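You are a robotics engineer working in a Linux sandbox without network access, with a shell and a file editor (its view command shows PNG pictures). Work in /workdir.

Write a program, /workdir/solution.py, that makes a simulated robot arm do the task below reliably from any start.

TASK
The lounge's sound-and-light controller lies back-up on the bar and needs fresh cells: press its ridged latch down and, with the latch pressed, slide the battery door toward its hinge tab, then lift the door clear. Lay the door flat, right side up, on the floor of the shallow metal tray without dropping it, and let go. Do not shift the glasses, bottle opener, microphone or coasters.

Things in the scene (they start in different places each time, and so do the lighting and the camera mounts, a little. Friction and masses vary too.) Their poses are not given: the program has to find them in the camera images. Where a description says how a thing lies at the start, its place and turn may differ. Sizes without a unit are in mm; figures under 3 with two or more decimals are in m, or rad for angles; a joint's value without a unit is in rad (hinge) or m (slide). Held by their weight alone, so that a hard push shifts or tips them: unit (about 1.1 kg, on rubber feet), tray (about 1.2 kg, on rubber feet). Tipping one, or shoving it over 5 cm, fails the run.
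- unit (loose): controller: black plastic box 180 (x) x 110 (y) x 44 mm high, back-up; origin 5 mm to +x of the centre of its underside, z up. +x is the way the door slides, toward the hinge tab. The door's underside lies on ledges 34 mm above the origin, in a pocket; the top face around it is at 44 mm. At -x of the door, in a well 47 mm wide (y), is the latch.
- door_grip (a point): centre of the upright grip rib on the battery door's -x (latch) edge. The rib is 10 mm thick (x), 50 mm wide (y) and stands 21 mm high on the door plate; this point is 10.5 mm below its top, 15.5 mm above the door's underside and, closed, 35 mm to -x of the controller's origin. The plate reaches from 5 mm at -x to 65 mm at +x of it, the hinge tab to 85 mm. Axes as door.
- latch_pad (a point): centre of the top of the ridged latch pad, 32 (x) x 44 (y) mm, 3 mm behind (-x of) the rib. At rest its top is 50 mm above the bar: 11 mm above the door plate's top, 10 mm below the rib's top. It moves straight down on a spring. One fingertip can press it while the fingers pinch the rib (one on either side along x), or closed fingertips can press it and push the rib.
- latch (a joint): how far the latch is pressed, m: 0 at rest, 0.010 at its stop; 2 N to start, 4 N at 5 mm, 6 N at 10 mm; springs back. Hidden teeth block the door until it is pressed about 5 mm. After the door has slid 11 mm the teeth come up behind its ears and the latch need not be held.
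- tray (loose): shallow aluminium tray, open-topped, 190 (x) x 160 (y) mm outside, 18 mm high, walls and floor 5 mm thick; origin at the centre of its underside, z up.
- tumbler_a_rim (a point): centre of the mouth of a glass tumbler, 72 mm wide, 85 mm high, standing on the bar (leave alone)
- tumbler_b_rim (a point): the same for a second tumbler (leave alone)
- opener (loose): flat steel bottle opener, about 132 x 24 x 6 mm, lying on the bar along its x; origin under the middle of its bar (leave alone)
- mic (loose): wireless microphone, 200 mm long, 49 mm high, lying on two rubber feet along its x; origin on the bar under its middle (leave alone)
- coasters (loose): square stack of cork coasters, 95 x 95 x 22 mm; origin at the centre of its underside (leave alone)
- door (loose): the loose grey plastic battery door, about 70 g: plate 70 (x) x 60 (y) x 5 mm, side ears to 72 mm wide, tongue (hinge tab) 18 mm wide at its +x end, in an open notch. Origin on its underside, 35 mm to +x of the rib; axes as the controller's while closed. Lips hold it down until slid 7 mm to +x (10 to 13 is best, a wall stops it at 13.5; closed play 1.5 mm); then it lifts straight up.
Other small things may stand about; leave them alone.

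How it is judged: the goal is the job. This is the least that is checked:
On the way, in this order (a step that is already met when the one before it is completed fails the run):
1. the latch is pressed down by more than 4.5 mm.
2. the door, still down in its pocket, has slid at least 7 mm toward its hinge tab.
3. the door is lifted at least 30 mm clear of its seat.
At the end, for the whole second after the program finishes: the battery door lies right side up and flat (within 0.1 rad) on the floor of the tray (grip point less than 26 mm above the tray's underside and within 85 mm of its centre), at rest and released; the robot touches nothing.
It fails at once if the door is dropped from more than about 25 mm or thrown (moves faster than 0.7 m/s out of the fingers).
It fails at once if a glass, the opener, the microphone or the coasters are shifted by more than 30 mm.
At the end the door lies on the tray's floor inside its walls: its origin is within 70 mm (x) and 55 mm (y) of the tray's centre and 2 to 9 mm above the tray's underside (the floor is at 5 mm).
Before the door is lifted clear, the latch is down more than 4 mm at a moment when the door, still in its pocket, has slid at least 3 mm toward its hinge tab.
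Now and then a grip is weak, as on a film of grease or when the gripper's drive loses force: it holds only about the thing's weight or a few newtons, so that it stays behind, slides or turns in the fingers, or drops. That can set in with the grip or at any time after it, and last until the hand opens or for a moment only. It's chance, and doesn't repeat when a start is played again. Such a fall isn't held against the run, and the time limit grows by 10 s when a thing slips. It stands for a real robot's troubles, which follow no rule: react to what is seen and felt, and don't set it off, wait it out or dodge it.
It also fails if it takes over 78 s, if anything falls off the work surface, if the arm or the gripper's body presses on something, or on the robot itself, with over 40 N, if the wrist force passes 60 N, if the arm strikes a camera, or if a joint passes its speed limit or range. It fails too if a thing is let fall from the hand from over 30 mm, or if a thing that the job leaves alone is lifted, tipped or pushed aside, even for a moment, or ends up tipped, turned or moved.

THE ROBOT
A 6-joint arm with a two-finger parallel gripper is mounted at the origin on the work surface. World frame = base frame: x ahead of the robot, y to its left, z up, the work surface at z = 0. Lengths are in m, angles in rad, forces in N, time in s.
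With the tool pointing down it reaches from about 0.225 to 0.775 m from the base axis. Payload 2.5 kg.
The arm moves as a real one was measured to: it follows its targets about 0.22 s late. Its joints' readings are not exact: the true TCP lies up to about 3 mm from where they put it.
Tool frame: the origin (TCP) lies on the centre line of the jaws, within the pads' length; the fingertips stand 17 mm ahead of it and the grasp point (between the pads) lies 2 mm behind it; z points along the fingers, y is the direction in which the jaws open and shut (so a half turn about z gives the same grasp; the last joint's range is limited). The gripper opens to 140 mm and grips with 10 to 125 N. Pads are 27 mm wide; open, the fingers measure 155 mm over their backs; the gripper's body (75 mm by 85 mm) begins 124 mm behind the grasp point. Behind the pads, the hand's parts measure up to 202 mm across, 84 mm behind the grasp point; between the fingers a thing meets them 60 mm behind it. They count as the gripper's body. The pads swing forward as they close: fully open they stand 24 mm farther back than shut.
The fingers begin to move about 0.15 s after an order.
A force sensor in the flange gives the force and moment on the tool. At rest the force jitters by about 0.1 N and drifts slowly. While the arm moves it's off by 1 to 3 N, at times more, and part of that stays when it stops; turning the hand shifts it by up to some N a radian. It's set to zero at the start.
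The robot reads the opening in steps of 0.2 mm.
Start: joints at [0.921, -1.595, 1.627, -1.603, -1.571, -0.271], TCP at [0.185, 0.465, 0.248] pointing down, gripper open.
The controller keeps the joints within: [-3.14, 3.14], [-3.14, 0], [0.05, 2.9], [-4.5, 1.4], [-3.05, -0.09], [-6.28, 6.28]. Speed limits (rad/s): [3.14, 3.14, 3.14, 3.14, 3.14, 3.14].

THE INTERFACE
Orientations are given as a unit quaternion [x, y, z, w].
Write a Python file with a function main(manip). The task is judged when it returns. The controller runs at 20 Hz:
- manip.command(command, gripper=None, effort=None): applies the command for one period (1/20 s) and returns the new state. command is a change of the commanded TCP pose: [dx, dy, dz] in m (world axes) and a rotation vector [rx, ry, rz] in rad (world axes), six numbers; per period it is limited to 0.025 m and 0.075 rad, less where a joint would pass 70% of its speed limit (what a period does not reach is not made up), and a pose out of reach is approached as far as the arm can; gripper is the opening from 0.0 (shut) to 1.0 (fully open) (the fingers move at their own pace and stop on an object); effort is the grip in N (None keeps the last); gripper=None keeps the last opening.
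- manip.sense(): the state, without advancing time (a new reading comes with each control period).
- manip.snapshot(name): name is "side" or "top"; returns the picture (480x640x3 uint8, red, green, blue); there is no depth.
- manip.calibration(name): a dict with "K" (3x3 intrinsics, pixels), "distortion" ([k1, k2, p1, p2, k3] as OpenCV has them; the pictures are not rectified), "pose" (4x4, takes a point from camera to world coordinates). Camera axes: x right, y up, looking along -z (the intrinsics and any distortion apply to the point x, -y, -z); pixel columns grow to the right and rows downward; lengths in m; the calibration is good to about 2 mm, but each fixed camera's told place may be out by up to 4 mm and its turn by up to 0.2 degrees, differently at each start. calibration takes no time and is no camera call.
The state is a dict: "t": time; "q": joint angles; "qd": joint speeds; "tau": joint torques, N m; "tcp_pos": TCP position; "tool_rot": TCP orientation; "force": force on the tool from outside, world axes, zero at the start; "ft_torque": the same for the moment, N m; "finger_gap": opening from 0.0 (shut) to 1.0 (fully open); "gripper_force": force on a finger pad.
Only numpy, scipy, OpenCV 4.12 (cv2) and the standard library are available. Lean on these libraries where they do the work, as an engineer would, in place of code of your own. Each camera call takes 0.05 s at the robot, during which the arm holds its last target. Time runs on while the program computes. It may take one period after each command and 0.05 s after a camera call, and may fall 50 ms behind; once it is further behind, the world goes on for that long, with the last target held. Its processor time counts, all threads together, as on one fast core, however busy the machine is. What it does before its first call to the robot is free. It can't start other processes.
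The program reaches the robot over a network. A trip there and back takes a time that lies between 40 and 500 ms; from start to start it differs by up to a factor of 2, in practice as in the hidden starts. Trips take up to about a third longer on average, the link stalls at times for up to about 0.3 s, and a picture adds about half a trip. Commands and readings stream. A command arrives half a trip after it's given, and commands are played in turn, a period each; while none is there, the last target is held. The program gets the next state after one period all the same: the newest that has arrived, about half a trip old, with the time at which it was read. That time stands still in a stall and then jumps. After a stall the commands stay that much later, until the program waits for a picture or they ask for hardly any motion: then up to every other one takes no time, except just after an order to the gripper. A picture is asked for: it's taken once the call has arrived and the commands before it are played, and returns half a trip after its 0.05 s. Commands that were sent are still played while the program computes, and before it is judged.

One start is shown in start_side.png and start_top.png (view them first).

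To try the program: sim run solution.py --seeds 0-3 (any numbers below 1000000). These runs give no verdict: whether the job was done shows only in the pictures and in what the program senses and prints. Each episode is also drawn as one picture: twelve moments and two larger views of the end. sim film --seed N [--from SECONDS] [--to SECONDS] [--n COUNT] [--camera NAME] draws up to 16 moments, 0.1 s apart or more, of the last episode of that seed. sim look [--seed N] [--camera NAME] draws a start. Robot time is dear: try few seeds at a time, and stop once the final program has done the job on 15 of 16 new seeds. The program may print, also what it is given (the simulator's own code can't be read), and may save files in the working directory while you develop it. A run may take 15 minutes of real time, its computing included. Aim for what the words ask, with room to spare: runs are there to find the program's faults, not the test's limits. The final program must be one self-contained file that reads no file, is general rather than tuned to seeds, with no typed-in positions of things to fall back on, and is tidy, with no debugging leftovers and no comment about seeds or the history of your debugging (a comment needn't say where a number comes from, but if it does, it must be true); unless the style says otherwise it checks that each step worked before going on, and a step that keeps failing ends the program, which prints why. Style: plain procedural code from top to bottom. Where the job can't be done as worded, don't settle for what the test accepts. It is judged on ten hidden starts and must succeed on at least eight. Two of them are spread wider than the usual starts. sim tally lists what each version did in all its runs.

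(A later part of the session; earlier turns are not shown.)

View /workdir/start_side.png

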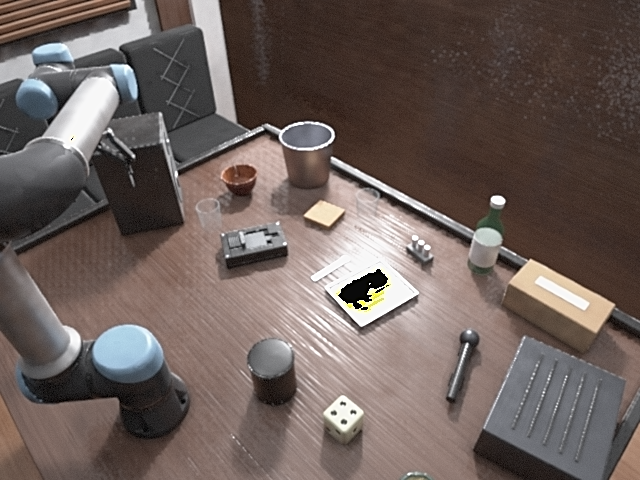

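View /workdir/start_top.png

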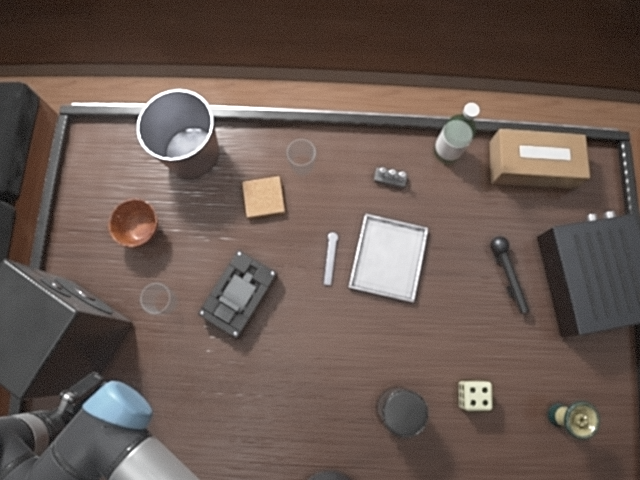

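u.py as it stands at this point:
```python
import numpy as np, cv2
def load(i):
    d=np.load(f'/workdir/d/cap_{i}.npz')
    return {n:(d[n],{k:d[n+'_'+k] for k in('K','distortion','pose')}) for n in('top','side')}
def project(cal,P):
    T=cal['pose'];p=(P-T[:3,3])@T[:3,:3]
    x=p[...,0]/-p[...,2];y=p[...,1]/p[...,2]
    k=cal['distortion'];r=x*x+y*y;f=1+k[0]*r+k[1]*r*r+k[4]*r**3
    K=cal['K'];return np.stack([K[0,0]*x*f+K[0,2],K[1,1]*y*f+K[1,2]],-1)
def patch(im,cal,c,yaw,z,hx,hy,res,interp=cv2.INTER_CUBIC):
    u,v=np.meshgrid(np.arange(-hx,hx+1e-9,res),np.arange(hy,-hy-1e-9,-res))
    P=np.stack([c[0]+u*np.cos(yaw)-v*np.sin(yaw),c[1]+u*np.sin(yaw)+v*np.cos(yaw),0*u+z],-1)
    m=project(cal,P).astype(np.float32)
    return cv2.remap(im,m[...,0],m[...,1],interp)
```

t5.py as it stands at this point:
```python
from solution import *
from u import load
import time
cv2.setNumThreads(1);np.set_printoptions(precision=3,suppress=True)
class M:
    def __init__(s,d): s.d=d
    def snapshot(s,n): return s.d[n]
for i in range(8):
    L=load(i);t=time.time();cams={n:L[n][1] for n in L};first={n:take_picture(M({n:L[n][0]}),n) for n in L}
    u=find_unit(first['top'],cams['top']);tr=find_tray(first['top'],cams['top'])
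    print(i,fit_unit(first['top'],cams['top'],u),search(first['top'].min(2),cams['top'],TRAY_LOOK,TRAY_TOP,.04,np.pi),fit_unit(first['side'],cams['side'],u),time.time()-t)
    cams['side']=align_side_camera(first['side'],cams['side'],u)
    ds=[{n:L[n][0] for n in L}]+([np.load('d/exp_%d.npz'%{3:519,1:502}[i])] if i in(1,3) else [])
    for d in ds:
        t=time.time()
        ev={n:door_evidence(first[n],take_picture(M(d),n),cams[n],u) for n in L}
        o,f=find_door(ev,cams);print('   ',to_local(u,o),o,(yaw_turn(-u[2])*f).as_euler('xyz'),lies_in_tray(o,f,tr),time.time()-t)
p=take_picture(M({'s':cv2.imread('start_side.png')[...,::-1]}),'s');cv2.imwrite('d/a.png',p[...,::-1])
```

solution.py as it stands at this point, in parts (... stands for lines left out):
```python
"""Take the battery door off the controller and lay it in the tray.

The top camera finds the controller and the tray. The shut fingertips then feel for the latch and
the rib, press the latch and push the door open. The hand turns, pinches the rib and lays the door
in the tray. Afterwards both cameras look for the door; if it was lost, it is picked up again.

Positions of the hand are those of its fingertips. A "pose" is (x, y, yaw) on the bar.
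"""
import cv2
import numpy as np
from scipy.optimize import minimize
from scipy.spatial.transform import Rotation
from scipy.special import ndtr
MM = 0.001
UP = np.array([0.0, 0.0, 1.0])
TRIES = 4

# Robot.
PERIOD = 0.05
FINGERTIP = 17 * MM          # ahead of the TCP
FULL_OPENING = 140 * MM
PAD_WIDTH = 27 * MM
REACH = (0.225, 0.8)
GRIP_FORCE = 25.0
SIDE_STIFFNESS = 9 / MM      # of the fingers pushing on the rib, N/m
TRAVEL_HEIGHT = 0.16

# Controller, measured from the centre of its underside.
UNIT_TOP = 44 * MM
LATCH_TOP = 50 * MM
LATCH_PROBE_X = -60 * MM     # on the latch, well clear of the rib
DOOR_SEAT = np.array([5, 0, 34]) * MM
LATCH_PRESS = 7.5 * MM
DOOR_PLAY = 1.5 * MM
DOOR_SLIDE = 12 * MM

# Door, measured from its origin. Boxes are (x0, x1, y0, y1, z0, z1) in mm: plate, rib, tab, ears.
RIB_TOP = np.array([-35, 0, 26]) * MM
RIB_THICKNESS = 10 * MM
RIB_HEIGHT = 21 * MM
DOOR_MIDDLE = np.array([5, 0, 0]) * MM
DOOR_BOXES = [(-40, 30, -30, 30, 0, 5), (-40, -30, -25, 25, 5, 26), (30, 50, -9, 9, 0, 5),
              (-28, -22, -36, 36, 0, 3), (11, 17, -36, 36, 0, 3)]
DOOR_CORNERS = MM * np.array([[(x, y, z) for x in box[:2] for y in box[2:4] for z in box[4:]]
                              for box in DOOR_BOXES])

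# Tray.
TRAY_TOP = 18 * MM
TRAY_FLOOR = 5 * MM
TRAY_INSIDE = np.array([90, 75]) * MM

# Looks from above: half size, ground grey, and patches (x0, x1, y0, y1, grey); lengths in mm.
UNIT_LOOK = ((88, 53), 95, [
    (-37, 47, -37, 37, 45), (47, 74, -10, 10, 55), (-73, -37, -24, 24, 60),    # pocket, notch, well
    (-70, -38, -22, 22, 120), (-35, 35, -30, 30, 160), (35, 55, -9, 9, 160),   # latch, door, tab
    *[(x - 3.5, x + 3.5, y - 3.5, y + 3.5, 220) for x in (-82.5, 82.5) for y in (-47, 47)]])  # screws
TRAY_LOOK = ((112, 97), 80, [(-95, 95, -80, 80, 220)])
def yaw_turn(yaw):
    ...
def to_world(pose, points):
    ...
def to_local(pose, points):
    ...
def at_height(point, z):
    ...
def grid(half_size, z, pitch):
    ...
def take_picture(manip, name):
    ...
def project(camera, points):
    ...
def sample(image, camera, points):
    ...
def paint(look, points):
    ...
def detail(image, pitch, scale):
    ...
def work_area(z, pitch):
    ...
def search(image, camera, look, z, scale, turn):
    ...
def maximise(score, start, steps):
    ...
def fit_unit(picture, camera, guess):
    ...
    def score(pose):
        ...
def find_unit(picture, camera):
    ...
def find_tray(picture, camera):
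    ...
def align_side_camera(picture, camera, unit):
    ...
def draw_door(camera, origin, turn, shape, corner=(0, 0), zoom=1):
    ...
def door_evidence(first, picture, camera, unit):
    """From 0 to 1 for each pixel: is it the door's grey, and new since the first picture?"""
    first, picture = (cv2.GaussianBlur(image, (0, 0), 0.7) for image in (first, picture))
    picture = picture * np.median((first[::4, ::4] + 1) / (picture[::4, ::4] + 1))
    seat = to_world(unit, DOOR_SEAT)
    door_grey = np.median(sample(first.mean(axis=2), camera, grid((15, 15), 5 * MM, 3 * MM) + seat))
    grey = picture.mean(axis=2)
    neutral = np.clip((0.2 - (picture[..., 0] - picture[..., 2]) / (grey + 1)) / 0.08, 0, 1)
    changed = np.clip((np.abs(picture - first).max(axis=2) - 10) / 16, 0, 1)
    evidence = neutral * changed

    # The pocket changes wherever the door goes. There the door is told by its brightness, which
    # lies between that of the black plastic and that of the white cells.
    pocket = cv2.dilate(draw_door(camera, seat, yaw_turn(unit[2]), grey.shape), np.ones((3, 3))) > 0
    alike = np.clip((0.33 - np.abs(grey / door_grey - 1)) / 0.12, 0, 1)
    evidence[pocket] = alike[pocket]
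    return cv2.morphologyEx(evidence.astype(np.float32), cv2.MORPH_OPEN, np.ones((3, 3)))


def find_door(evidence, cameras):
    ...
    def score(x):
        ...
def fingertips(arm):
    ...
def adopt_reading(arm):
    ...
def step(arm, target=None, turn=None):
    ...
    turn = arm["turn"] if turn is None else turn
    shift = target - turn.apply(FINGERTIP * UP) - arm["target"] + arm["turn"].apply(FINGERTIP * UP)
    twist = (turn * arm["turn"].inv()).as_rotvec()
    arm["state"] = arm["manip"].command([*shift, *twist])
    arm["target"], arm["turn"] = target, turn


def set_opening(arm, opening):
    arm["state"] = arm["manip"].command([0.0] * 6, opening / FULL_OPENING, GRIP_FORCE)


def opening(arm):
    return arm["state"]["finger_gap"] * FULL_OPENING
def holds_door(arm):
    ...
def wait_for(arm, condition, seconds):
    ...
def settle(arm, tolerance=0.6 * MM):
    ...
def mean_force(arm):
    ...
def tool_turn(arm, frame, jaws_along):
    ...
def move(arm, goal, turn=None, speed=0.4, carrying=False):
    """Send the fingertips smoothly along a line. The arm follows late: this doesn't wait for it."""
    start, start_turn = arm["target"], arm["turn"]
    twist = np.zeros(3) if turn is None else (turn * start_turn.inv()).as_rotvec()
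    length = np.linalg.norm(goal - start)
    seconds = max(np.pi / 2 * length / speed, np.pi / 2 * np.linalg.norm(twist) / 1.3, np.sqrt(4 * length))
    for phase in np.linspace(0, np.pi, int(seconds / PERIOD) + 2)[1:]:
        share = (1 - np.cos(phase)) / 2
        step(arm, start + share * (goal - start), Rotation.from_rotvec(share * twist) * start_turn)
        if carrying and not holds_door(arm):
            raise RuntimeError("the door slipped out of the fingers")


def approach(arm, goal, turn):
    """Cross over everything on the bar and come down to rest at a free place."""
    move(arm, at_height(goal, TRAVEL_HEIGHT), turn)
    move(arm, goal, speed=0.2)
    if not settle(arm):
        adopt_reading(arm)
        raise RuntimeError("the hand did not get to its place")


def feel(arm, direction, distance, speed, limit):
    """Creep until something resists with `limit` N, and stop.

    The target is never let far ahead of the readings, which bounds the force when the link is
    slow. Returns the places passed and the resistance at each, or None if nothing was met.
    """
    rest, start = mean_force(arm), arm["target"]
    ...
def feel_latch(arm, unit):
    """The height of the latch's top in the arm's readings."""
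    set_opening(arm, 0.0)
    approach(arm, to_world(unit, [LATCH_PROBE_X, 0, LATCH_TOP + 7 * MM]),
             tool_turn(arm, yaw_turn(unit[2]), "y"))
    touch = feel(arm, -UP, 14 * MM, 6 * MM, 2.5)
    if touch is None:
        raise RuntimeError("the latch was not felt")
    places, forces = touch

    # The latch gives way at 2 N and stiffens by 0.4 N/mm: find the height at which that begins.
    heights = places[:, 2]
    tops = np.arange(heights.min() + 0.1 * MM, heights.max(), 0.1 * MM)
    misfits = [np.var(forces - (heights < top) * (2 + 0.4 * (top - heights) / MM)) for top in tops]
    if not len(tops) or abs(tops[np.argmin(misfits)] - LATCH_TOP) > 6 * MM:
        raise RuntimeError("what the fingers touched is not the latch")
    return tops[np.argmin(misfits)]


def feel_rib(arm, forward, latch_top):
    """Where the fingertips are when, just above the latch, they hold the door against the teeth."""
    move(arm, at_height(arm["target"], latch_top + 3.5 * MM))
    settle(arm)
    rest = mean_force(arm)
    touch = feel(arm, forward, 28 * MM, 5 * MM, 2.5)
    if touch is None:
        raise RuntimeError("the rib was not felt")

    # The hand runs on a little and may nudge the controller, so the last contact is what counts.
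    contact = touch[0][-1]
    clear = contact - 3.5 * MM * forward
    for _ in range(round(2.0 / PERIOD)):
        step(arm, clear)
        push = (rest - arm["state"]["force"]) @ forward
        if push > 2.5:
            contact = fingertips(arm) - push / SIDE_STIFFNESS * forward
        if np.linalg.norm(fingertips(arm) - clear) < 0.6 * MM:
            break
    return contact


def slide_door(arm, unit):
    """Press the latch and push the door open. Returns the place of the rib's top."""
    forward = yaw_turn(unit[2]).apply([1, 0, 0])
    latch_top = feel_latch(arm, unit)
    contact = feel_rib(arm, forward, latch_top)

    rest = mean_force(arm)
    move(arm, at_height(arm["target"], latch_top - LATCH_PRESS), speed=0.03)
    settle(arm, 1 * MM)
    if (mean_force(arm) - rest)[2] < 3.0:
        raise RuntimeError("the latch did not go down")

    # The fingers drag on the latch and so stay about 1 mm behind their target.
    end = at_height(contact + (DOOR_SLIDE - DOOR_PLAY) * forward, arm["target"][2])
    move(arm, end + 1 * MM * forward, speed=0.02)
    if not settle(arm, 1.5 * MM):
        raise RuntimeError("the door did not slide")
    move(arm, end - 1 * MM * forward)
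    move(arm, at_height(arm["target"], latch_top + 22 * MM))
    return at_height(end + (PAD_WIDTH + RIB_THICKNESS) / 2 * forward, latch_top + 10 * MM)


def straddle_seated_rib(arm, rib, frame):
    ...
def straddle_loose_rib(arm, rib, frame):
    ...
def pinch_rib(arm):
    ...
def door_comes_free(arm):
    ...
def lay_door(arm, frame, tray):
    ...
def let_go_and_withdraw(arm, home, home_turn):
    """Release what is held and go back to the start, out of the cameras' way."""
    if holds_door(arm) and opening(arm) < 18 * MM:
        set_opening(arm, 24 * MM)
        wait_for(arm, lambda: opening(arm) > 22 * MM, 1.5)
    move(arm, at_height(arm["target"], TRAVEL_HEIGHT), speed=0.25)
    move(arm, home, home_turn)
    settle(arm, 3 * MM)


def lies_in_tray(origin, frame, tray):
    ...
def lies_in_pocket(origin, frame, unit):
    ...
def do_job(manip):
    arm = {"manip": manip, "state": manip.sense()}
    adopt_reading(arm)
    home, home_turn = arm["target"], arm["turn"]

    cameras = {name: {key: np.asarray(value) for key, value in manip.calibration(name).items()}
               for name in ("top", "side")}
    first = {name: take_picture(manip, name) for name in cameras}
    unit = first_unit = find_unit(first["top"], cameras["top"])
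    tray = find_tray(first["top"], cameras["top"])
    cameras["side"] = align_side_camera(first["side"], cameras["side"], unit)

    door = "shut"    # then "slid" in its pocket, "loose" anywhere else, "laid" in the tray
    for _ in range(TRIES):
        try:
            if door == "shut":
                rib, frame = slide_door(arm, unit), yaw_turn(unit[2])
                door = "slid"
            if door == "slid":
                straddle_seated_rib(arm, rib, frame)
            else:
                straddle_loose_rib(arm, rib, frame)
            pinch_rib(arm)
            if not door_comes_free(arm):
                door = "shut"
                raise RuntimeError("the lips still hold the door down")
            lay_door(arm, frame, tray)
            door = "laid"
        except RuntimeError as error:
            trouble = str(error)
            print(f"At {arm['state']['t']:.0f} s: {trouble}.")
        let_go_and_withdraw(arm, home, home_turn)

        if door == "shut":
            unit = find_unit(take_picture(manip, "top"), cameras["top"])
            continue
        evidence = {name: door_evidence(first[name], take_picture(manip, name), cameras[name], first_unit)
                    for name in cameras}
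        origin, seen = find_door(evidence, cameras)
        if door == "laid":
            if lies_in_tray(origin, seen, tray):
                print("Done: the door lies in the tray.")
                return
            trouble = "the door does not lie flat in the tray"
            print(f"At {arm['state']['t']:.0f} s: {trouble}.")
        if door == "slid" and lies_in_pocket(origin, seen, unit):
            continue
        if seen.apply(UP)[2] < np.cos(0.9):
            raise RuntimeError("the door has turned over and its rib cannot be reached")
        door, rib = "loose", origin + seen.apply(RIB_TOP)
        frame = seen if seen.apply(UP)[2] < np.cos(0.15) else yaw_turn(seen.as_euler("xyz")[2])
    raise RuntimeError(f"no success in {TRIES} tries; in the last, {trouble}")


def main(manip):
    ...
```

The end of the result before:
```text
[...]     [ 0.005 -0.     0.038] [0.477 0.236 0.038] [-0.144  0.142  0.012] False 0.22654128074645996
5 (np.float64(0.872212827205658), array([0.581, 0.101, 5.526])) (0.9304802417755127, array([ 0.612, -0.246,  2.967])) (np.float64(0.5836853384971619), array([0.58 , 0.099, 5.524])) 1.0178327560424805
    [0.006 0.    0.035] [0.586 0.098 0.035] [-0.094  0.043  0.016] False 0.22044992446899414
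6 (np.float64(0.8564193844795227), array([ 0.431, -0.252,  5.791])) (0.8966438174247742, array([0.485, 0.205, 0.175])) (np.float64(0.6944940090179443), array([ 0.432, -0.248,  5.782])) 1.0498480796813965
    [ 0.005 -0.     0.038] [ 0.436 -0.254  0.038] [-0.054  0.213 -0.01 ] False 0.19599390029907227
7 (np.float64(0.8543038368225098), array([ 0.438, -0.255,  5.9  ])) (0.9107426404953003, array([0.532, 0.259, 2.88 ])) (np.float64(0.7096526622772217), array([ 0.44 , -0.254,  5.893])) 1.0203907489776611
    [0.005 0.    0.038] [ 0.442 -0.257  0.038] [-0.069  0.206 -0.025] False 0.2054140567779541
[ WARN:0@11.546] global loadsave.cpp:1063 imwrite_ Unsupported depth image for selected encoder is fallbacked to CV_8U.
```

```bash
cd /workdir; cat > wrap.py <<'E'

# ---- development wrapper: logging and injected slips
import pickle, time, types
_main=main
def main(manip):
    rng=np.random.default_rng()
    log=[];pics=[];S=dict(g=1.0,hold=0,k=0,n=0,start=None,trig=None)
    def command(c,g=None,e=None):
        s=manip.sense()
        if g is not None: S['g']=g; S['hold']=0
        held=S['g']==0 and 0.04<s['finger_gap']<0.08
        if not held: S['start']=None
        elif S['start'] is None: S['start']=s['tcp_pos'].copy()
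        if held and S['n']<len(INJECT) and S['hold']==0:
            kind,val=INJECT[S['n']];d=s['tcp_pos']-S['start']
            if (kind=='z' and d[2]>val) or (kind=='xy' and np.hypot(*d[:2])>val):
                S['hold']=10;S['n']+=1;g=OPEN/140;print('inject',kind,val,round(s['t'],1))
        elif S['hold']>0:
            S['hold']-=1
            if S['hold']==0: g=0.0
        s=manip.command(c,g,e)
        log.append([s['t'],*s['tcp_pos'],*s['force'],s['finger_gap']*140,s['gripper_force']]);return s
    def snapshot(n):
        p=manip.snapshot(n);pics.append((n,p));return p
    m=types.SimpleNamespace(command=command,snapshot=snapshot,sense=manip.sense,calibration=manip.calibration)
    marks=[];G=globals()
    def trace(name):
        f=G[name]
        def w(*a,**k):
            i=len(log);r=f(*a,**k);marks.append((name,i,len(log)))
            v=r
            if name=='find_door': v=(r[0],r[1].as_euler('xyz'))
            print(f"{log[-1][0] if log else 0:.1f} {name}",'' if v is None else v);return r
        G[name]=w
    np.set_printoptions(precision=4,suppress=True)
    for n in 'find_unit find_tray feel_latch feel_rib slide_door straddle_loose_rib pinch_rib door_comes_free lay_door find_door'.split(): trace(n)
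    _main(m)
    tag=int(rng.integers(1e6));print('saved',tag)
    pickle.dump(dict(log=np.array(log),pics=pics,marks=marks,cal={n:manip.calibration(n) for n in('top','side')}),open(f'/workdir/d/run_{tag}.pkl','wb'))
E
cat > dev.sh <<'E'
# usage: dev.sh seeds inject open
(cat solution.py; echo "INJECT=${2:-[]}; OPEN=${3:-10.5}"; cat wrap.py) > dev.py; sim run dev.py --seeds $1
E
bash dev.sh 2 "[('xy',0.08)]"; bash dev.sh 3-4
```

```text
seed 2: ran (56.08 s, 0.91 s of it while the program computed)
  peaks (forces smoothed over 0.04 s; joint_speed as a share of its limit): {'wrist_N': 58.03, 'joint_speed': 0.62}
  printed:
    0.0 find_unit [0.4941 0.0905 5.5451]
    0.0 find_tray [ 0.4731 -0.182   2.8798]
    6.8 feel_latch 0.05166918271684535
    11.8 feel_rib [0.4592 0.1224 0.0551]
    15.4 slide_door [0.4806 0.1029 0.0617]
    20.2 pinch_rib 
    21.7 door_comes_free True
    inject xy 0.08 23.7
    At 25 s: the door slipped out of the fingers.
    28.7 find_door (array([ 0.4591, -0.1561,  0.0066]), array([ 0.0321, -0.0186, -0.6115]))
    39.4 straddle_loose_rib 
    39.9 pinch_rib 
    41.3 door_comes_free True
    49.0 lay_door 
    53.8 find_door (array([ 0.469 , -0.1757,  0.0065]), array([ 0.0319, -0.0171, -0.5973]))
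    Done: the door lies in the tray.
    saved 18165
seed 2 drawn, picture: /workdir/pics/film_11_2.png
1 run
seed 3: ran (38.93 s, 0.82 s of it while the program computed)
  peaks (forces smoothed over 0.04 s; joint_speed as a share of its limit): {'wrist_N': 37.65, 'joint_speed': 0.41}
  printed:
    0.0 find_unit [ 0.5407 -0.2407  0.1516]
    0.0 find_tray [0.5276 0.1893 2.9671]
    8.0 feel_latch 0.051667560252233465
    13.5 feel_rib [ 0.4964 -0.2477  0.0552]
    17.3 slide_door [ 0.525  -0.2433  0.0617]
    22.1 pinch_rib 
    23.5 door_comes_free True
    32.6 lay_door 
    36.5 find_door (array([0.5143, 0.1827, 0.0248]), array([2.854 , 0.3386, 0.1996]))
    At 37 s: the door does not lie flat in the tray.
    Stopped: the door has turned over and its rib cannot be reached.
    saved 204308
seed 4: ran (37.54 s, 0.83 s of it while the program computed)
  peaks (forces smoothed over 0.04 s; joint_speed as a share of its limit): {'wrist_N': 25.26, 'joint_speed': 0.68}
  printed:
    0.0 find_unit [0.5813 0.1011 5.5246]
    0.0 find_tray [ 0.6123 -0.2461  2.9671]
    6.6 feel_latch 0.05183828679726608
    11.9 feel_rib [0.5488 0.1321 0.0553]
    15.5 slide_door [0.5699 0.1121 0.0618]
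    20.1 pinch_rib 
    21.5 door_comes_free True
    29.8 lay_door 
    35.3 find_door (array([ 0.6067, -0.2397,  0.0039]), array([ 0.0019, -0.0037, -0.7845]))
    Done: the door lies in the tray.
    saved 256727
seed 3 drawn, picture: /workdir/pics/film_13_3.png
seed 4 drawn, picture: /workdir/pics/film_13_4.png
2 run
```

```bash
cd /workdir; cat > lg.py <<'E'
import pickle,sys,numpy as np
d=pickle.load(open(f'd/run_{sys.argv[1]}.pkl','rb'));L=d['log']
if len(sys.argv)>2: idx=np.where((L[:,0]>=float(sys.argv[2]))&(L[:,0]<=float(sys.argv[3])))[0][::int(sys.argv[4])]
else:
    k=np.linalg.norm(L[:,4:7],axis=1).argmax();idx=range(k-24,k+16,2)
for i in idx:
    r=L[i];print(f'{r[0]:.2f} p {r[1]*1e3:.1f} {r[2]*1e3:.1f} {r[3]*1e3-17:.1f} f {r[4]:.1f} {r[5]:.1f} {r[6]:.1f} g {r[7]:.1f} {r[8]:.0f}')
E
python3 lg.py 18165; echo; python3 lg.py 204308; echo; python3 lg.py 256727
cat > ev.py <<'E'
from solution import *
import pickle,sys
from u import patch
np.set_printoptions(precision=3,suppress=True)
class M:
    def __init__(s,d): s.d=d
    def snapshot(s,n): return s.d
rows=[]
for tag in sys.argv[1:]:
    d=pickle.load(open(f'd/run_{tag}.pkl','rb'));cams={n:{k:np.asarray(v) for k,v in c.items()} for n,c in d['cal'].items()}
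    P=[(n,take_picture(M(p),n)) for n,p in d['pics']];first=dict(P[:2])
    u=find_unit(first['top'],cams['top']);tr=find_tray(first['top'],cams['top']);cams['side']=align_side_camera(first['side'],cams['side'],u)
    for i in range(2,len(P)-1):
        if P[i][0]=='top' and P[i+1][0]=='side':
            now=dict(P[i:i+2]);ev={n:door_evidence(first[n],now[n],cams[n],u) for n in now}
            try: o,f=find_door(ev,cams)
            except RuntimeError as e: print(e);o,f=at_height(tr,0),yaw_turn(0)
            print(tag,i,o,f.as_euler('xyz'),'unit',to_local(u,o),lies_in_tray(o,f,tr))
            r=[]
            for n in now:
                c=np.round(project(cams[n],o)).astype(int)-40;sl=np.s_[c[1]:c[1]+80,c[0]:c[0]+80]
                a=cv2.resize(now[n][sl],None,fx=4,fy=4,interpolation=cv2.INTER_CUBIC).clip(0,255).astype(np.uint8)
                b=cv2.cvtColor((cv2.resize(ev[n][sl],None,fx=4,fy=4)*255).astype(np.uint8),cv2.COLOR_GRAY2RGB)
                cv2.drawContours(b,cv2.findContours(draw_door(cams[n],o,f,(320,320),c,4),0,1)[0],-1,(255,0,0),1);r+=[a,b]
            rows.append(np.hstack(r))
cv2.imwrite('d/a.png',np.vstack(rows)[...,::-1])
E
python3 ev.py 18165 204308 256727
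```

View /workdir/d/a.png

```text
37.59 p 429.6 -136.5 15.2 f -0.1 -0.9 0.8 g 36.0 0
37.59 p 429.6 -136.5 15.2 f -0.1 -0.9 0.8 g 36.0 0
37.80 p 429.6 -136.5 13.5 f 0.1 -0.8 0.9 g 36.0 0
37.90 p 429.6 -136.4 12.9 f 0.0 -0.8 1.2 g 36.0 0
38.00 p 429.6 -136.5 12.5 f -0.4 -0.7 0.8 g 36.0 0
38.11 p 429.6 -136.5 12.1 f -0.0 -1.3 0.4 g 36.0 0
38.21 p 429.6 -136.5 11.5 f -0.3 -0.6 0.1 g 36.0 0
38.30 p 429.7 -136.5 10.9 f -2.6 0.5 7.9 g 36.0 4
38.41 p 430.1 -136.8 10.7 f -4.8 1.6 19.1 g 36.0 9
38.51 p 430.5 -137.1 10.5 f -6.6 3.1 29.3 g 36.0 15
38.60 p 430.9 -137.3 10.3 f -8.7 5.1 39.4 g 36.0 20
38.70 p 431.3 -137.6 10.0 f -11.2 6.3 49.8 g 36.0 25
38.81 p 431.8 -137.9 9.9 f -12.0 7.7 57.7 g 36.0 29
38.89 p 431.5 -137.7 10.2 f -6.5 3.7 36.3 g 36.0 18
39.01 p 430.0 -136.7 11.2 f -0.4 -0.0 -0.3 g 36.0 0
39.10 p 429.7 -136.6 12.6 f -0.1 -0.7 -0.6 g 36.0 0
39.20 p 429.7 -136.5 13.6 f -0.4 -0.7 -0.3 g 36.0 0
39.28 p 429.7 -136.5 14.0 f -0.6 -0.9 -0.7 g 36.0 0
39.39 p 429.7 -136.5 14.3 f -0.6 -0.9 -0.3 g 36.0 0
39.51 p 429.7 -136.5 14.4 f -0.2 -1.3 -0.7 g 36.0 0

30.96 p 488.0 183.2 23.5 f -0.8 0.5 -0.6 g 8.5 26
31.08 p 488.0 183.2 22.6 f -0.6 0.4 -1.0 g 8.5 26
31.18 p 488.0 183.2 21.9 f -0.6 0.4 -1.0 g 8.5 26
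31.28 p 488.0 183.2 21.2 f -1.0 0.4 -1.1 g 8.5 26
31.37 p 488.0 183.2 20.6 f -1.1 0.3 -1.5 g 8.5 26
31.46 p 488.0 183.2 20.0 f -0.7 0.3 -1.1 g 8.5 26
31.57 p 488.0 183.2 19.2 f -0.7 0.2 -1.0 g 8.5 26
31.68 p 488.0 183.2 18.5 f -0.8 0.4 -1.2 g 8.5 26
31.77 p 488.0 183.2 17.8 f -0.7 -0.2 -0.9 g 8.5 26
31.87 p 488.3 183.3 17.5 f -3.4 -0.3 10.2 g 8.5 27
31.98 p 488.8 183.3 17.4 f -5.0 -0.2 20.6 g 8.5 28
32.08 p 489.2 183.4 17.2 f -7.2 -0.5 29.1 g 8.5 29
32.17 p 489.5 183.4 17.1 f -8.9 -0.9 37.0 g 8.5 30
32.28 p 489.6 183.4 17.2 f -5.2 0.0 26.1 g 8.5 29
32.38 p 489.4 183.4 17.5 f 0.6 0.4 8.9 g 8.5 27
32.48 p 488.8 183.3 17.6 f -0.0 0.1 3.6 g 8.5 27
32.58 p 488.5 183.3 17.6 f -0.4 0.1 1.4 g 8.5 27
32.68 p 488.4 183.3 17.6 f -0.6 0.2 1.4 g 8.5 26
32.78 p 488.3 183.3 17.7 f -0.9 0.1 0.9 g 8.5 26
32.88 p 488.3 183.3 17.7 f -0.7 0.1 0.5 g 8.5 26

28.15 p 583.2 -218.5 24.1 f 8.4 4.1 -1.0 g 8.5 26
28.25 p 583.2 -218.5 23.4 f 8.7 3.4 -0.9 g 8.5 26
28.35 p 583.2 -218.5 22.7 f 8.7 3.3 -0.5 g 8.5 26
28.46 p 583.2 -218.5 21.9 f 8.8 3.3 -0.3 g 8.5 26
28.54 p 583.2 -218.5 21.3 f 8.8 3.3 -0.3 g 8.5 26
28.66 p 583.2 -218.5 20.5 f 8.5 3.6 -0.1 g 8.5 26
28.75 p 583.2 -218.5 19.9 f 8.9 3.7 -0.3 g 8.5 26
28.86 p 583.2 -218.5 19.1 f 8.6 3.7 -0.4 g 8.5 26
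28.96 p 583.2 -218.5 18.4 f 8.1 3.9 -0.2 g 8.5 26
29.06 p 583.3 -218.6 17.9 f 7.7 4.7 5.7 g 8.5 27
29.14 p 583.5 -218.7 17.8 f 6.7 5.9 11.4 g 8.5 27
29.25 p 583.8 -218.9 17.7 f 4.8 6.4 18.2 g 8.5 28
29.35 p 584.1 -219.1 17.5 f 3.6 7.1 24.8 g 8.5 29
29.46 p 584.2 -219.1 17.6 f 6.3 5.6 18.1 g 8.5 28
29.55 p 584.1 -219.0 17.8 f 9.9 3.2 6.5 g 8.5 27
29.66 p 583.7 -218.9 17.9 f 9.0 3.4 2.5 g 8.5 27
29.75 p 583.5 -218.7 17.9 f 8.8 3.3 1.1 g 8.5 26
29.86 p 583.4 -218.7 18.0 f 8.6 3.6 0.7 g 8.5 26
29.95 p 583.4 -218.7 18.0 f 8.6 3.5 0.4 g 8.5 26
30.05 p 583.4 -218.7 18.0 f 8.7 3.4 0.1 g 8.5 26
18165 2 [ 0.459 -0.156  0.007] [ 0.032 -0.019 -0.611] unit [ 0.14  -0.206  0.007] True
18165 4 [ 0.469 -0.176  0.007] [ 0.032 -0.017 -0.597] unit [ 0.161 -0.214  0.007] True
204308 2 [0.514 0.183 0.025] [2.854 0.339 0.2  ] unit [0.038 0.423 0.025] False
256727 2 [ 0.607 -0.24   0.004] [ 0.002 -0.004 -0.785] unit [ 0.253 -0.23   0.004] True
```

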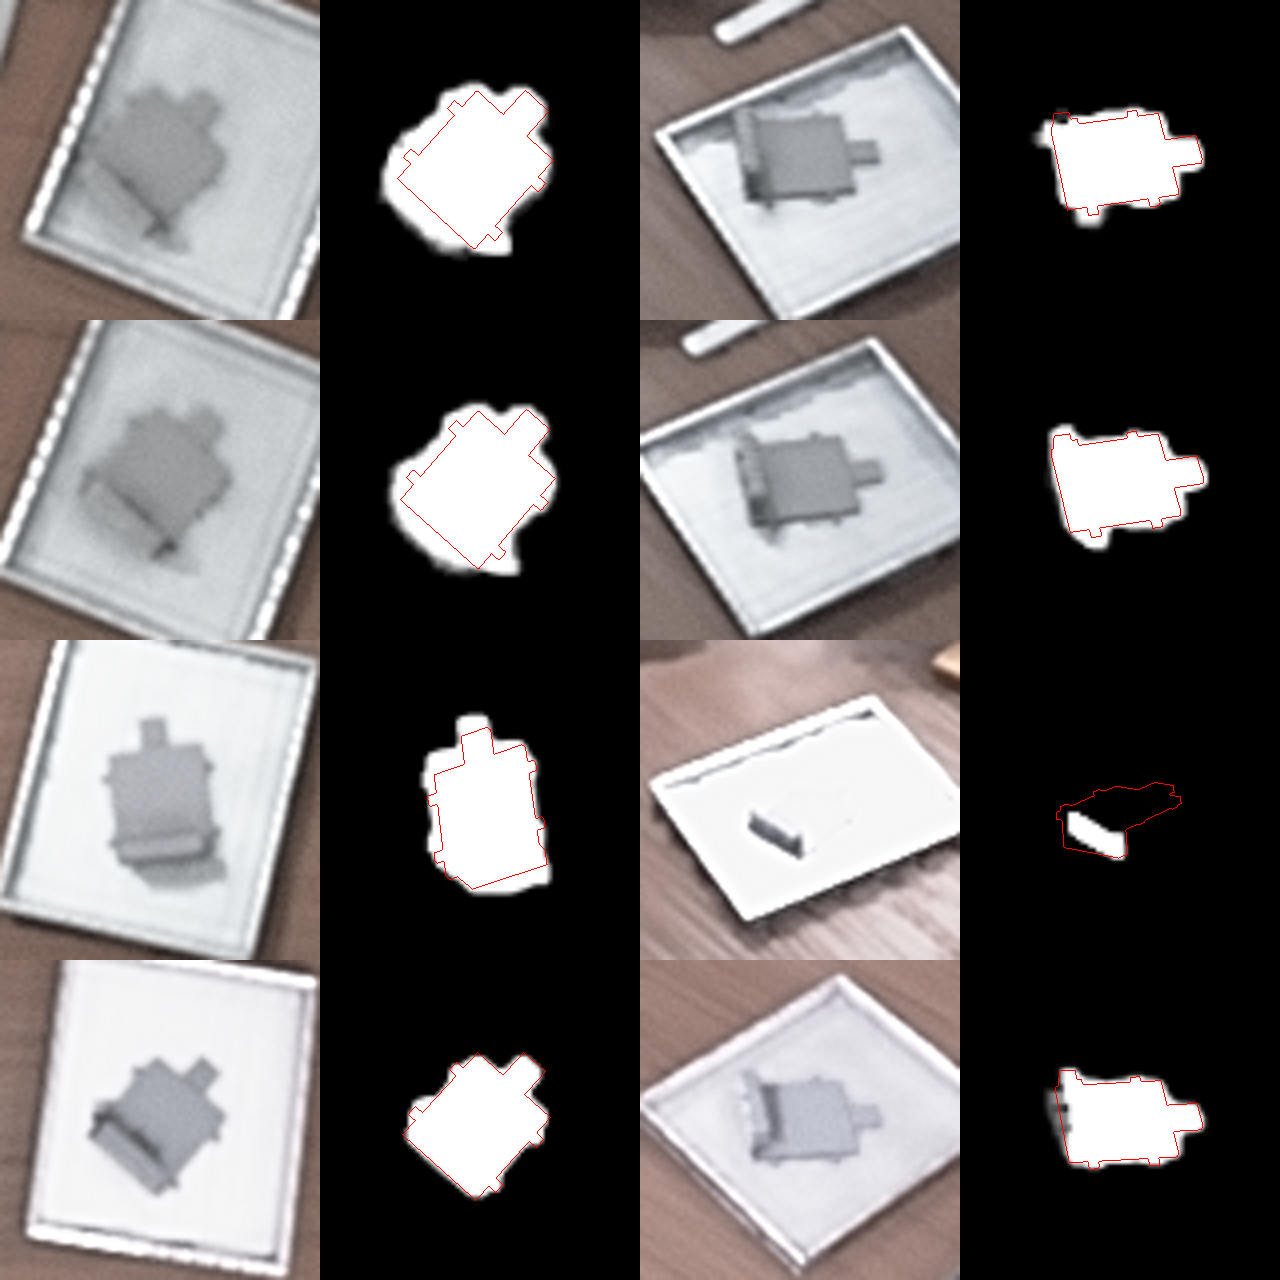

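```bash
cd /workdir; cat > ed.py <<'E'
import re
s=open('solution.py').read()
def rep(a,b):
    global s
    assert s.count(a)==1,(s.count(a),a); s=s.replace(a,b)
def func(name,new):
    global s
    m=re.search(rf'^def {name}\(.*?(?=^\n\n\S|\Z)',s,re.S|re.M); s=s[:m.start()]+new.lstrip('\n')+s[m.end():]
rep("GRIP_FORCE = 25.0\n","GRIP_FORCE = 25.0\nLIGHT_GRIP = 10.0            # lets the rib slide in the fingers before the wrist is loaded much\n")
rep("TRIES = 4\n","TRIES = 4\nLAST_REGRASP = 55.0          # s; later than this, a door that lies in the tray is left there\n")
rep("""                              for box in DOOR_BOXES])
""","""                              for box in DOOR_BOXES])
DOOR_UNDERSIDE = MM * np.array([(x, y, 0) for x in range(-40, 51, 5) for y in range(-30, 31, 5)
                                if x <= 30 or abs(y) < 9])
""")
rep("""220)])


# ----""","""220)])

# Reliefs, in the same form, with heights for greys. They err on the side of leaving room.
UNIT_RELIEF = (None, 0, [(-87, 87, -52, 52, 44), (-69, -40, -20, 20, 50),
                         (-40, 52, -39, 39, 34), (40, 76, -15, 15, 34)])
TRAY_RELIEF = (None, 0, [(-95, 95, -80, 80, 19), (-90, 90, -75, 75, 5)])


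# ----""")
rep("""    changed = np.clip((np.abs(picture - first).max(axis=2) - 10) / 16, 0, 1)
    evidence = neutral * changed
""","""    change = np.abs(picture - first).max(axis=2)
    nearby = np.clip(cv2.dilate(change, np.ones((7, 7))), 28, 70)
    evidence = neutral * np.clip((change / nearby - 0.3) / 0.4, 0, 1)
""")
func('find_door','''
def rest_door(pose, tilt, unit, tray):
    """The origin and turn of a door, tilted by (roll, pitch), let down until it touches something."""
    turn = Rotation.from_euler("xyz", [*tilt, pose[2]])
    points = turn.apply(DOOR_UNDERSIDE) + at_height(pose, 0)
    ground = np.maximum(paint(UNIT_RELIEF, to_local(unit, points)), paint(TRAY_RELIEF, to_local(tray, points)))
    return at_height(pose, (ground * MM - points[:, 2]).max()), turn


def find_door(evidence, cameras, unit, tray):
    """The door's origin and turn, by fitting its silhouette to the cameras' evidence."""
    pitch, zoom, half = 4 * MM, 3, 48
    points, reachable = work_area(20 * MM, pitch)
    plan = cv2.GaussianBlur(sample(evidence["top"], cameras["top"], points), (0, 0), 22 * MM / pitch)
    spot = points.reshape(-1, 3)[np.argmax(plan * reachable)]

    # A camera that shows less than half a door there is dazzled or blocked, and has no say.
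    views = []
    for name, weight in (("top", 1.0), ("side", 0.5)):
        corner = np.round(project(cameras[name], spot)) - half
        crop = cv2.getRectSubPix(evidence[name], (2 * half + 1, 2 * half + 1), tuple(corner + half))
        crop = cv2.resize(crop, None, fx=zoom, fy=zoom)
        area = draw_door(cameras[name], spot, yaw_turn(0), crop.shape, corner, zoom).sum()
        if crop.sum() > area / 2:
            views.append((cameras[name], corner, (2 * crop - 1) * np.float32(weight / area)))

    def score(x):
        origin, turn = rest_door(x[:3], x[3:], unit, tray)
        overlap = sum(np.vdot(votes, draw_door(camera, origin, turn, votes.shape, corner, zoom))
                      for camera, corner, votes in views)
        return overlap - 0.1 * np.hypot(*x[3:]) - 2 * origin[2]    # rather level and low

    starts = [np.array([*spot[:2], yaw, roll, pitch]) for yaw in np.radians(range(0, 360, 15))
              for roll, pitch in ((0, 0), (0.4, 0), (-0.4, 0), (0, 0.4), (0, -0.4))]
    steps = np.array([6 * MM, 6 * MM, 0.2, 0.2, 0.2])
    fits = [maximise(score, start, steps) for start in sorted(starts, key=score)[-5:]]
    best, x = maximise(score, max(fits, key=lambda fit: fit[0])[1], -steps / 2)
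    if best < 0.25:
        raise RuntimeError("the door is not to be seen")
    return rest_door(x[:3], x[3:], unit, tray)
''')
func('set_opening','''
def set_opening(arm, width, force=GRIP_FORCE):
    arm["state"] = arm["manip"].command([0.0] * 6, width / FULL_OPENING, force)
''')
rep("""    length = np.linalg.norm(goal - start)
    seconds = max(np.pi / 2 * length / speed, np.pi / 2 * np.linalg.norm(twist) / 1.3, np.sqrt(4 * length))
""","""    length, angle = np.linalg.norm(goal - start), np.linalg.norm(twist)
    wrist_angle = angle + length / 0.3    # the wrist also makes up for the base's turn
    seconds = max(np.pi / 2 * max(length / speed, angle / 1.3, wrist_angle / 1.8), np.sqrt(4 * length))
""")
func('approach','''
def approach(arm, goal, turn):
    """Cross over everything on the bar and come down to rest at a free place."""
    move(arm, at_height(goal, TRAVEL_HEIGHT), turn)
    for _ in range(2):
        move(arm, goal, turn, speed=0.2)
        if settle(arm):
            return
        adopt_reading(arm)
    raise RuntimeError("the hand did not get to its place")
''')
rep("""    contact = touch[0][-1]
    clear = contact - 3.5 * MM * forward
""","""    contact, clear = None, touch[0][-1] - 3.5 * MM * forward
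""")
rep("""            break
    return contact
""","""            break
    if contact is None:
        raise RuntimeError("the rib was not felt")
    return contact
""")
rep('''Returns the place of the rib's top."""''','''\n
    Returns the place of the rib's top, and how much too high the arm reads its fingertips.
    """'''.lstrip(' ')) 
s=s.replace("push the door open. \n","push the door open.\n")
rep("""    return at_height(end + (PAD_WIDTH + RIB_THICKNESS) / 2 * forward, latch_top + 10 * MM)
""","""    rib = at_height(end + (PAD_WIDTH + RIB_THICKNESS) / 2 * forward, latch_top + 10 * MM)
    return rib, latch_top - LATCH_TOP
""")
func('straddle_loose_rib','''
def straddle_lost_rib(arm, rib, frame):
    """Come back to the rib of a door that slipped, and feel the way down beside it."""
    down = frame.apply(-UP)
    set_opening(arm, 32 * MM)
    approach(arm, rib - 6 * MM * down, tool_turn(arm, frame, "x"))
    touch = feel(arm, down, 21 * MM, 4 * MM, 5.0)
    if touch is not None:
        move(arm, touch[0][-1] - 1.5 * MM * down)
        settle(arm)
''')
rep("""    settle(arm)
    touch = feel(arm, -UP, RIB_TOP[2] + 4 * MM, 7 * MM, 3.0) if holds_door(arm) else None
    if touch is not None:
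        move(arm, touch[0][-1])
        settle(arm)
""","""    settle(arm)
    set_opening(arm, 0.0, LIGHT_GRIP)
    touch = feel(arm, -UP, RIB_TOP[2] + 4 * MM, 5 * MM, 3.0) if holds_door(arm) else None
    if touch is not None:
        move(arm, touch[0][-1] - 0.3 * MM * UP)
        settle(arm)
""")
rep("""    settle(arm, 3 * MM)
""","""    if not settle(arm, 3 * MM):
        adopt_reading(arm)
""")
rep("RIB_HEIGHT = 21 * MM\n","")
i=s.index('    door = "shut"    #');j=s.index('    raise RuntimeError(f"no success')
s=s[:i]+'''    door = "shut"    # then "slid" in its pocket, "loose" anywhere else, "laid" in the tray
    for _ in range(TRIES):
        try:
            if door == "shut":
                rib, height_error = slide_door(arm, unit)
                door, frame = "slid", yaw_turn(unit[2])
                straddle_seated_rib(arm, rib, frame)
            else:
                straddle_lost_rib(arm, rib, frame)
            pinch_rib(arm)
            if not door_comes_free(arm):
                door = "shut" if door == "slid" else door
                raise RuntimeError("something holds the door down")
            lay_door(arm, frame, tray)
            door = "laid"
        except RuntimeError as error:
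            trouble = str(error)
            print(f"At {arm['state']['t']:.0f} s: {trouble}.")
        let_go_and_withdraw(arm, home, home_turn)

        # See how things lie now.
        pictures = {name: take_picture(manip, name) for name in cameras}
        if door == "shut":
            unit = find_unit(pictures["top"], cameras["top"])
            continue
        evidence = {name: door_evidence(first[name], pictures[name], cameras[name], first_unit)
                    for name in cameras}
        origin, seen = find_door(evidence, cameras, unit, tray)
        if lies_in_tray(origin, seen, tray) and (door == "laid" or arm["state"]["t"] > LAST_REGRASP):
            print("Done: the door lies in the tray" + ("." if door == "laid" else ", where it fell."))
            return
        if door == "laid":
            trouble = "the door does not lie flat in the tray"
            print(f"At {arm['state']['t']:.0f} s: {trouble}.")
        if door != "slid" or not lies_in_pocket(origin, seen, unit):
            door, rib = "loose", origin + seen.apply(RIB_TOP) + height_error * UP
            frame = seen if seen.apply(UP)[2] < np.cos(0.15) else yaw_turn(seen.as_euler("xyz")[2])
'''+s[j:]
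open('solution.py','w').write(s)
E
python3 ed.py; sed -i 's/straddle_loose_rib/straddle_lost_rib/' wrap.py; sed -i 's/find_door(ev,cams)/find_door(ev,cams,u,tr)/' ev.py t5.py; python3 t5.py 2>&1| grep '^ '; python3 ev.py 18165 204308 256727
bash dev.sh 5 "[('z',0.001),('z',0.04)]" 11; bash dev.sh 6 "[('xy',0.01),('xy',0.02)]" 11
```

```text
    [ 0.005 -0.     0.037] [0.497 0.087 0.037] [-0.076  0.01  -0.013] False 0.35161662101745605
    [0.003 0.003 0.045] [ 0.502 -0.269  0.045] [ 0.155  0.215 -0.063] False 0.3608412742614746
    [0.434 0.248 0.006] [0.619 0.213 0.006] [ 0.004 -0.011  0.006] True 0.3088071346282959
    [0.003 0.001 0.045] [ 0.544 -0.239  0.045] [ 0.078  0.213 -0.002] False 0.3527088165283203
    [ 0.003 -0.004  0.046] [0.518 0.165 0.046] [0.303 0.093 2.5  ] False 0.3746459484100342
    [ 0.314 -0.161  0.005] [ 0.597 -0.173  0.005] [ 0.006 -0.003 -0.026] True 0.3225679397583008
    [ 0.005 -0.     0.037] [0.477 0.236 0.037] [-0.074  0.01   0.017] False 0.4108009338378906
    [0.005 0.    0.036] [0.585 0.098 0.036] [-0.04   0.012  0.013] False 0.36466145515441895
    [ 0.005 -0.     0.037] [ 0.436 -0.254  0.037] [-0.05   0.061 -0.016] False 0.34502363204956055
    [0.005 0.    0.037] [ 0.442 -0.257  0.037] [-0.05   0.062 -0.009] False 0.32762694358825684
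18165 2 [ 0.459 -0.154  0.006] [ 0.011 -0.005 -0.604] unit [ 0.139 -0.204  0.006] True
18165 4 [ 0.47  -0.175  0.005] [ 0.003  0.005 -0.61 ] unit [ 0.161 -0.212  0.005] True
204308 2 [0.517 0.185 0.005] [ 0.001 -0.005  0.142] unit [0.041 0.425 0.005] True
256727 2 [ 0.607 -0.24   0.005] [ 0.     0.    -0.781] unit [ 0.253 -0.23   0.005] True
seed 5: ran (60.23 s, 1.38 s of it while the program computed)
  peaks (forces smoothed over 0.04 s; joint_speed as a share of its limit): {'wrist_N': 22.08, 'joint_speed': 0.56}
  printed:
    0.0 find_unit [ 0.4374 -0.255   5.8977]
    0.0 find_tray [0.5321 0.2587 2.8798]
    8.7 feel_latch 0.05173040086417725
    14.3 feel_rib [ 0.3968 -0.2386  0.0552]
    18.1 slide_door (array([ 0.4237, -0.2496,  0.0617]), np.float64(0.0017304008641772506))
    23.0 pinch_rib 
    inject z 0.001 23.9
    24.5 door_comes_free True
    inject z 0.04 25.7
    At 27 s: the door slipped out of the fingers.
    30.3 find_door (array([ 0.4434, -0.2481,  0.043 ]), array([ 0.2841,  0.0186, -0.3487]))
    42.2 straddle_lost_rib 
    42.7 pinch_rib 
    44.2 door_comes_free True
    53.8 lay_door 
    57.6 find_door (array([0.5264, 0.251 , 0.0051]), array([-0.0006, -0.001 , -0.3527]))
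    Done: the door lies in the tray.
    saved 613497
seed 5 drawn, picture: /workdir/pics/film_14_5.png
1 run
seed 6: ran (55.01 s, 1.18 s of it while the program computed)
  peaks (forces smoothed over 0.04 s; joint_speed as a share of its limit): {'wrist_N': 19.76, 'joint_speed': 0.41}
  printed:
    0.0 find_unit [0.4723 0.2377 6.0562]
    0.0 find_tray [ 0.5828 -0.0573  3.0543]
    6.9 feel_latch 0.05184117117549282
    12.2 feel_rib [0.4279 0.2481 0.0553]
    15.7 slide_door (array([0.4561, 0.2416, 0.0618]), np.float64(0.0018411711754928173))
    20.4 pinch_rib 
    21.9 door_comes_free True
    inject xy 0.01 23.4
    inject xy 0.02 24.0
    At 24 s: the door slipped out of the fingers.
    28.0 find_door (array([0.5019, 0.1322, 0.0025]), array([-0.0464,  0.0358, -0.0713]))
    38.3 straddle_lost_rib 
    38.8 pinch_rib 
    40.2 door_comes_free True
    48.2 lay_door 
    52.7 find_door (array([ 0.5738, -0.0585,  0.005 ]), array([ 0.    , -0.0006, -0.0721]))
    Done: the door lies in the tray.
    saved 603653
seed 6 drawn, picture: /workdir/pics/film_15_6.png
1 run
```

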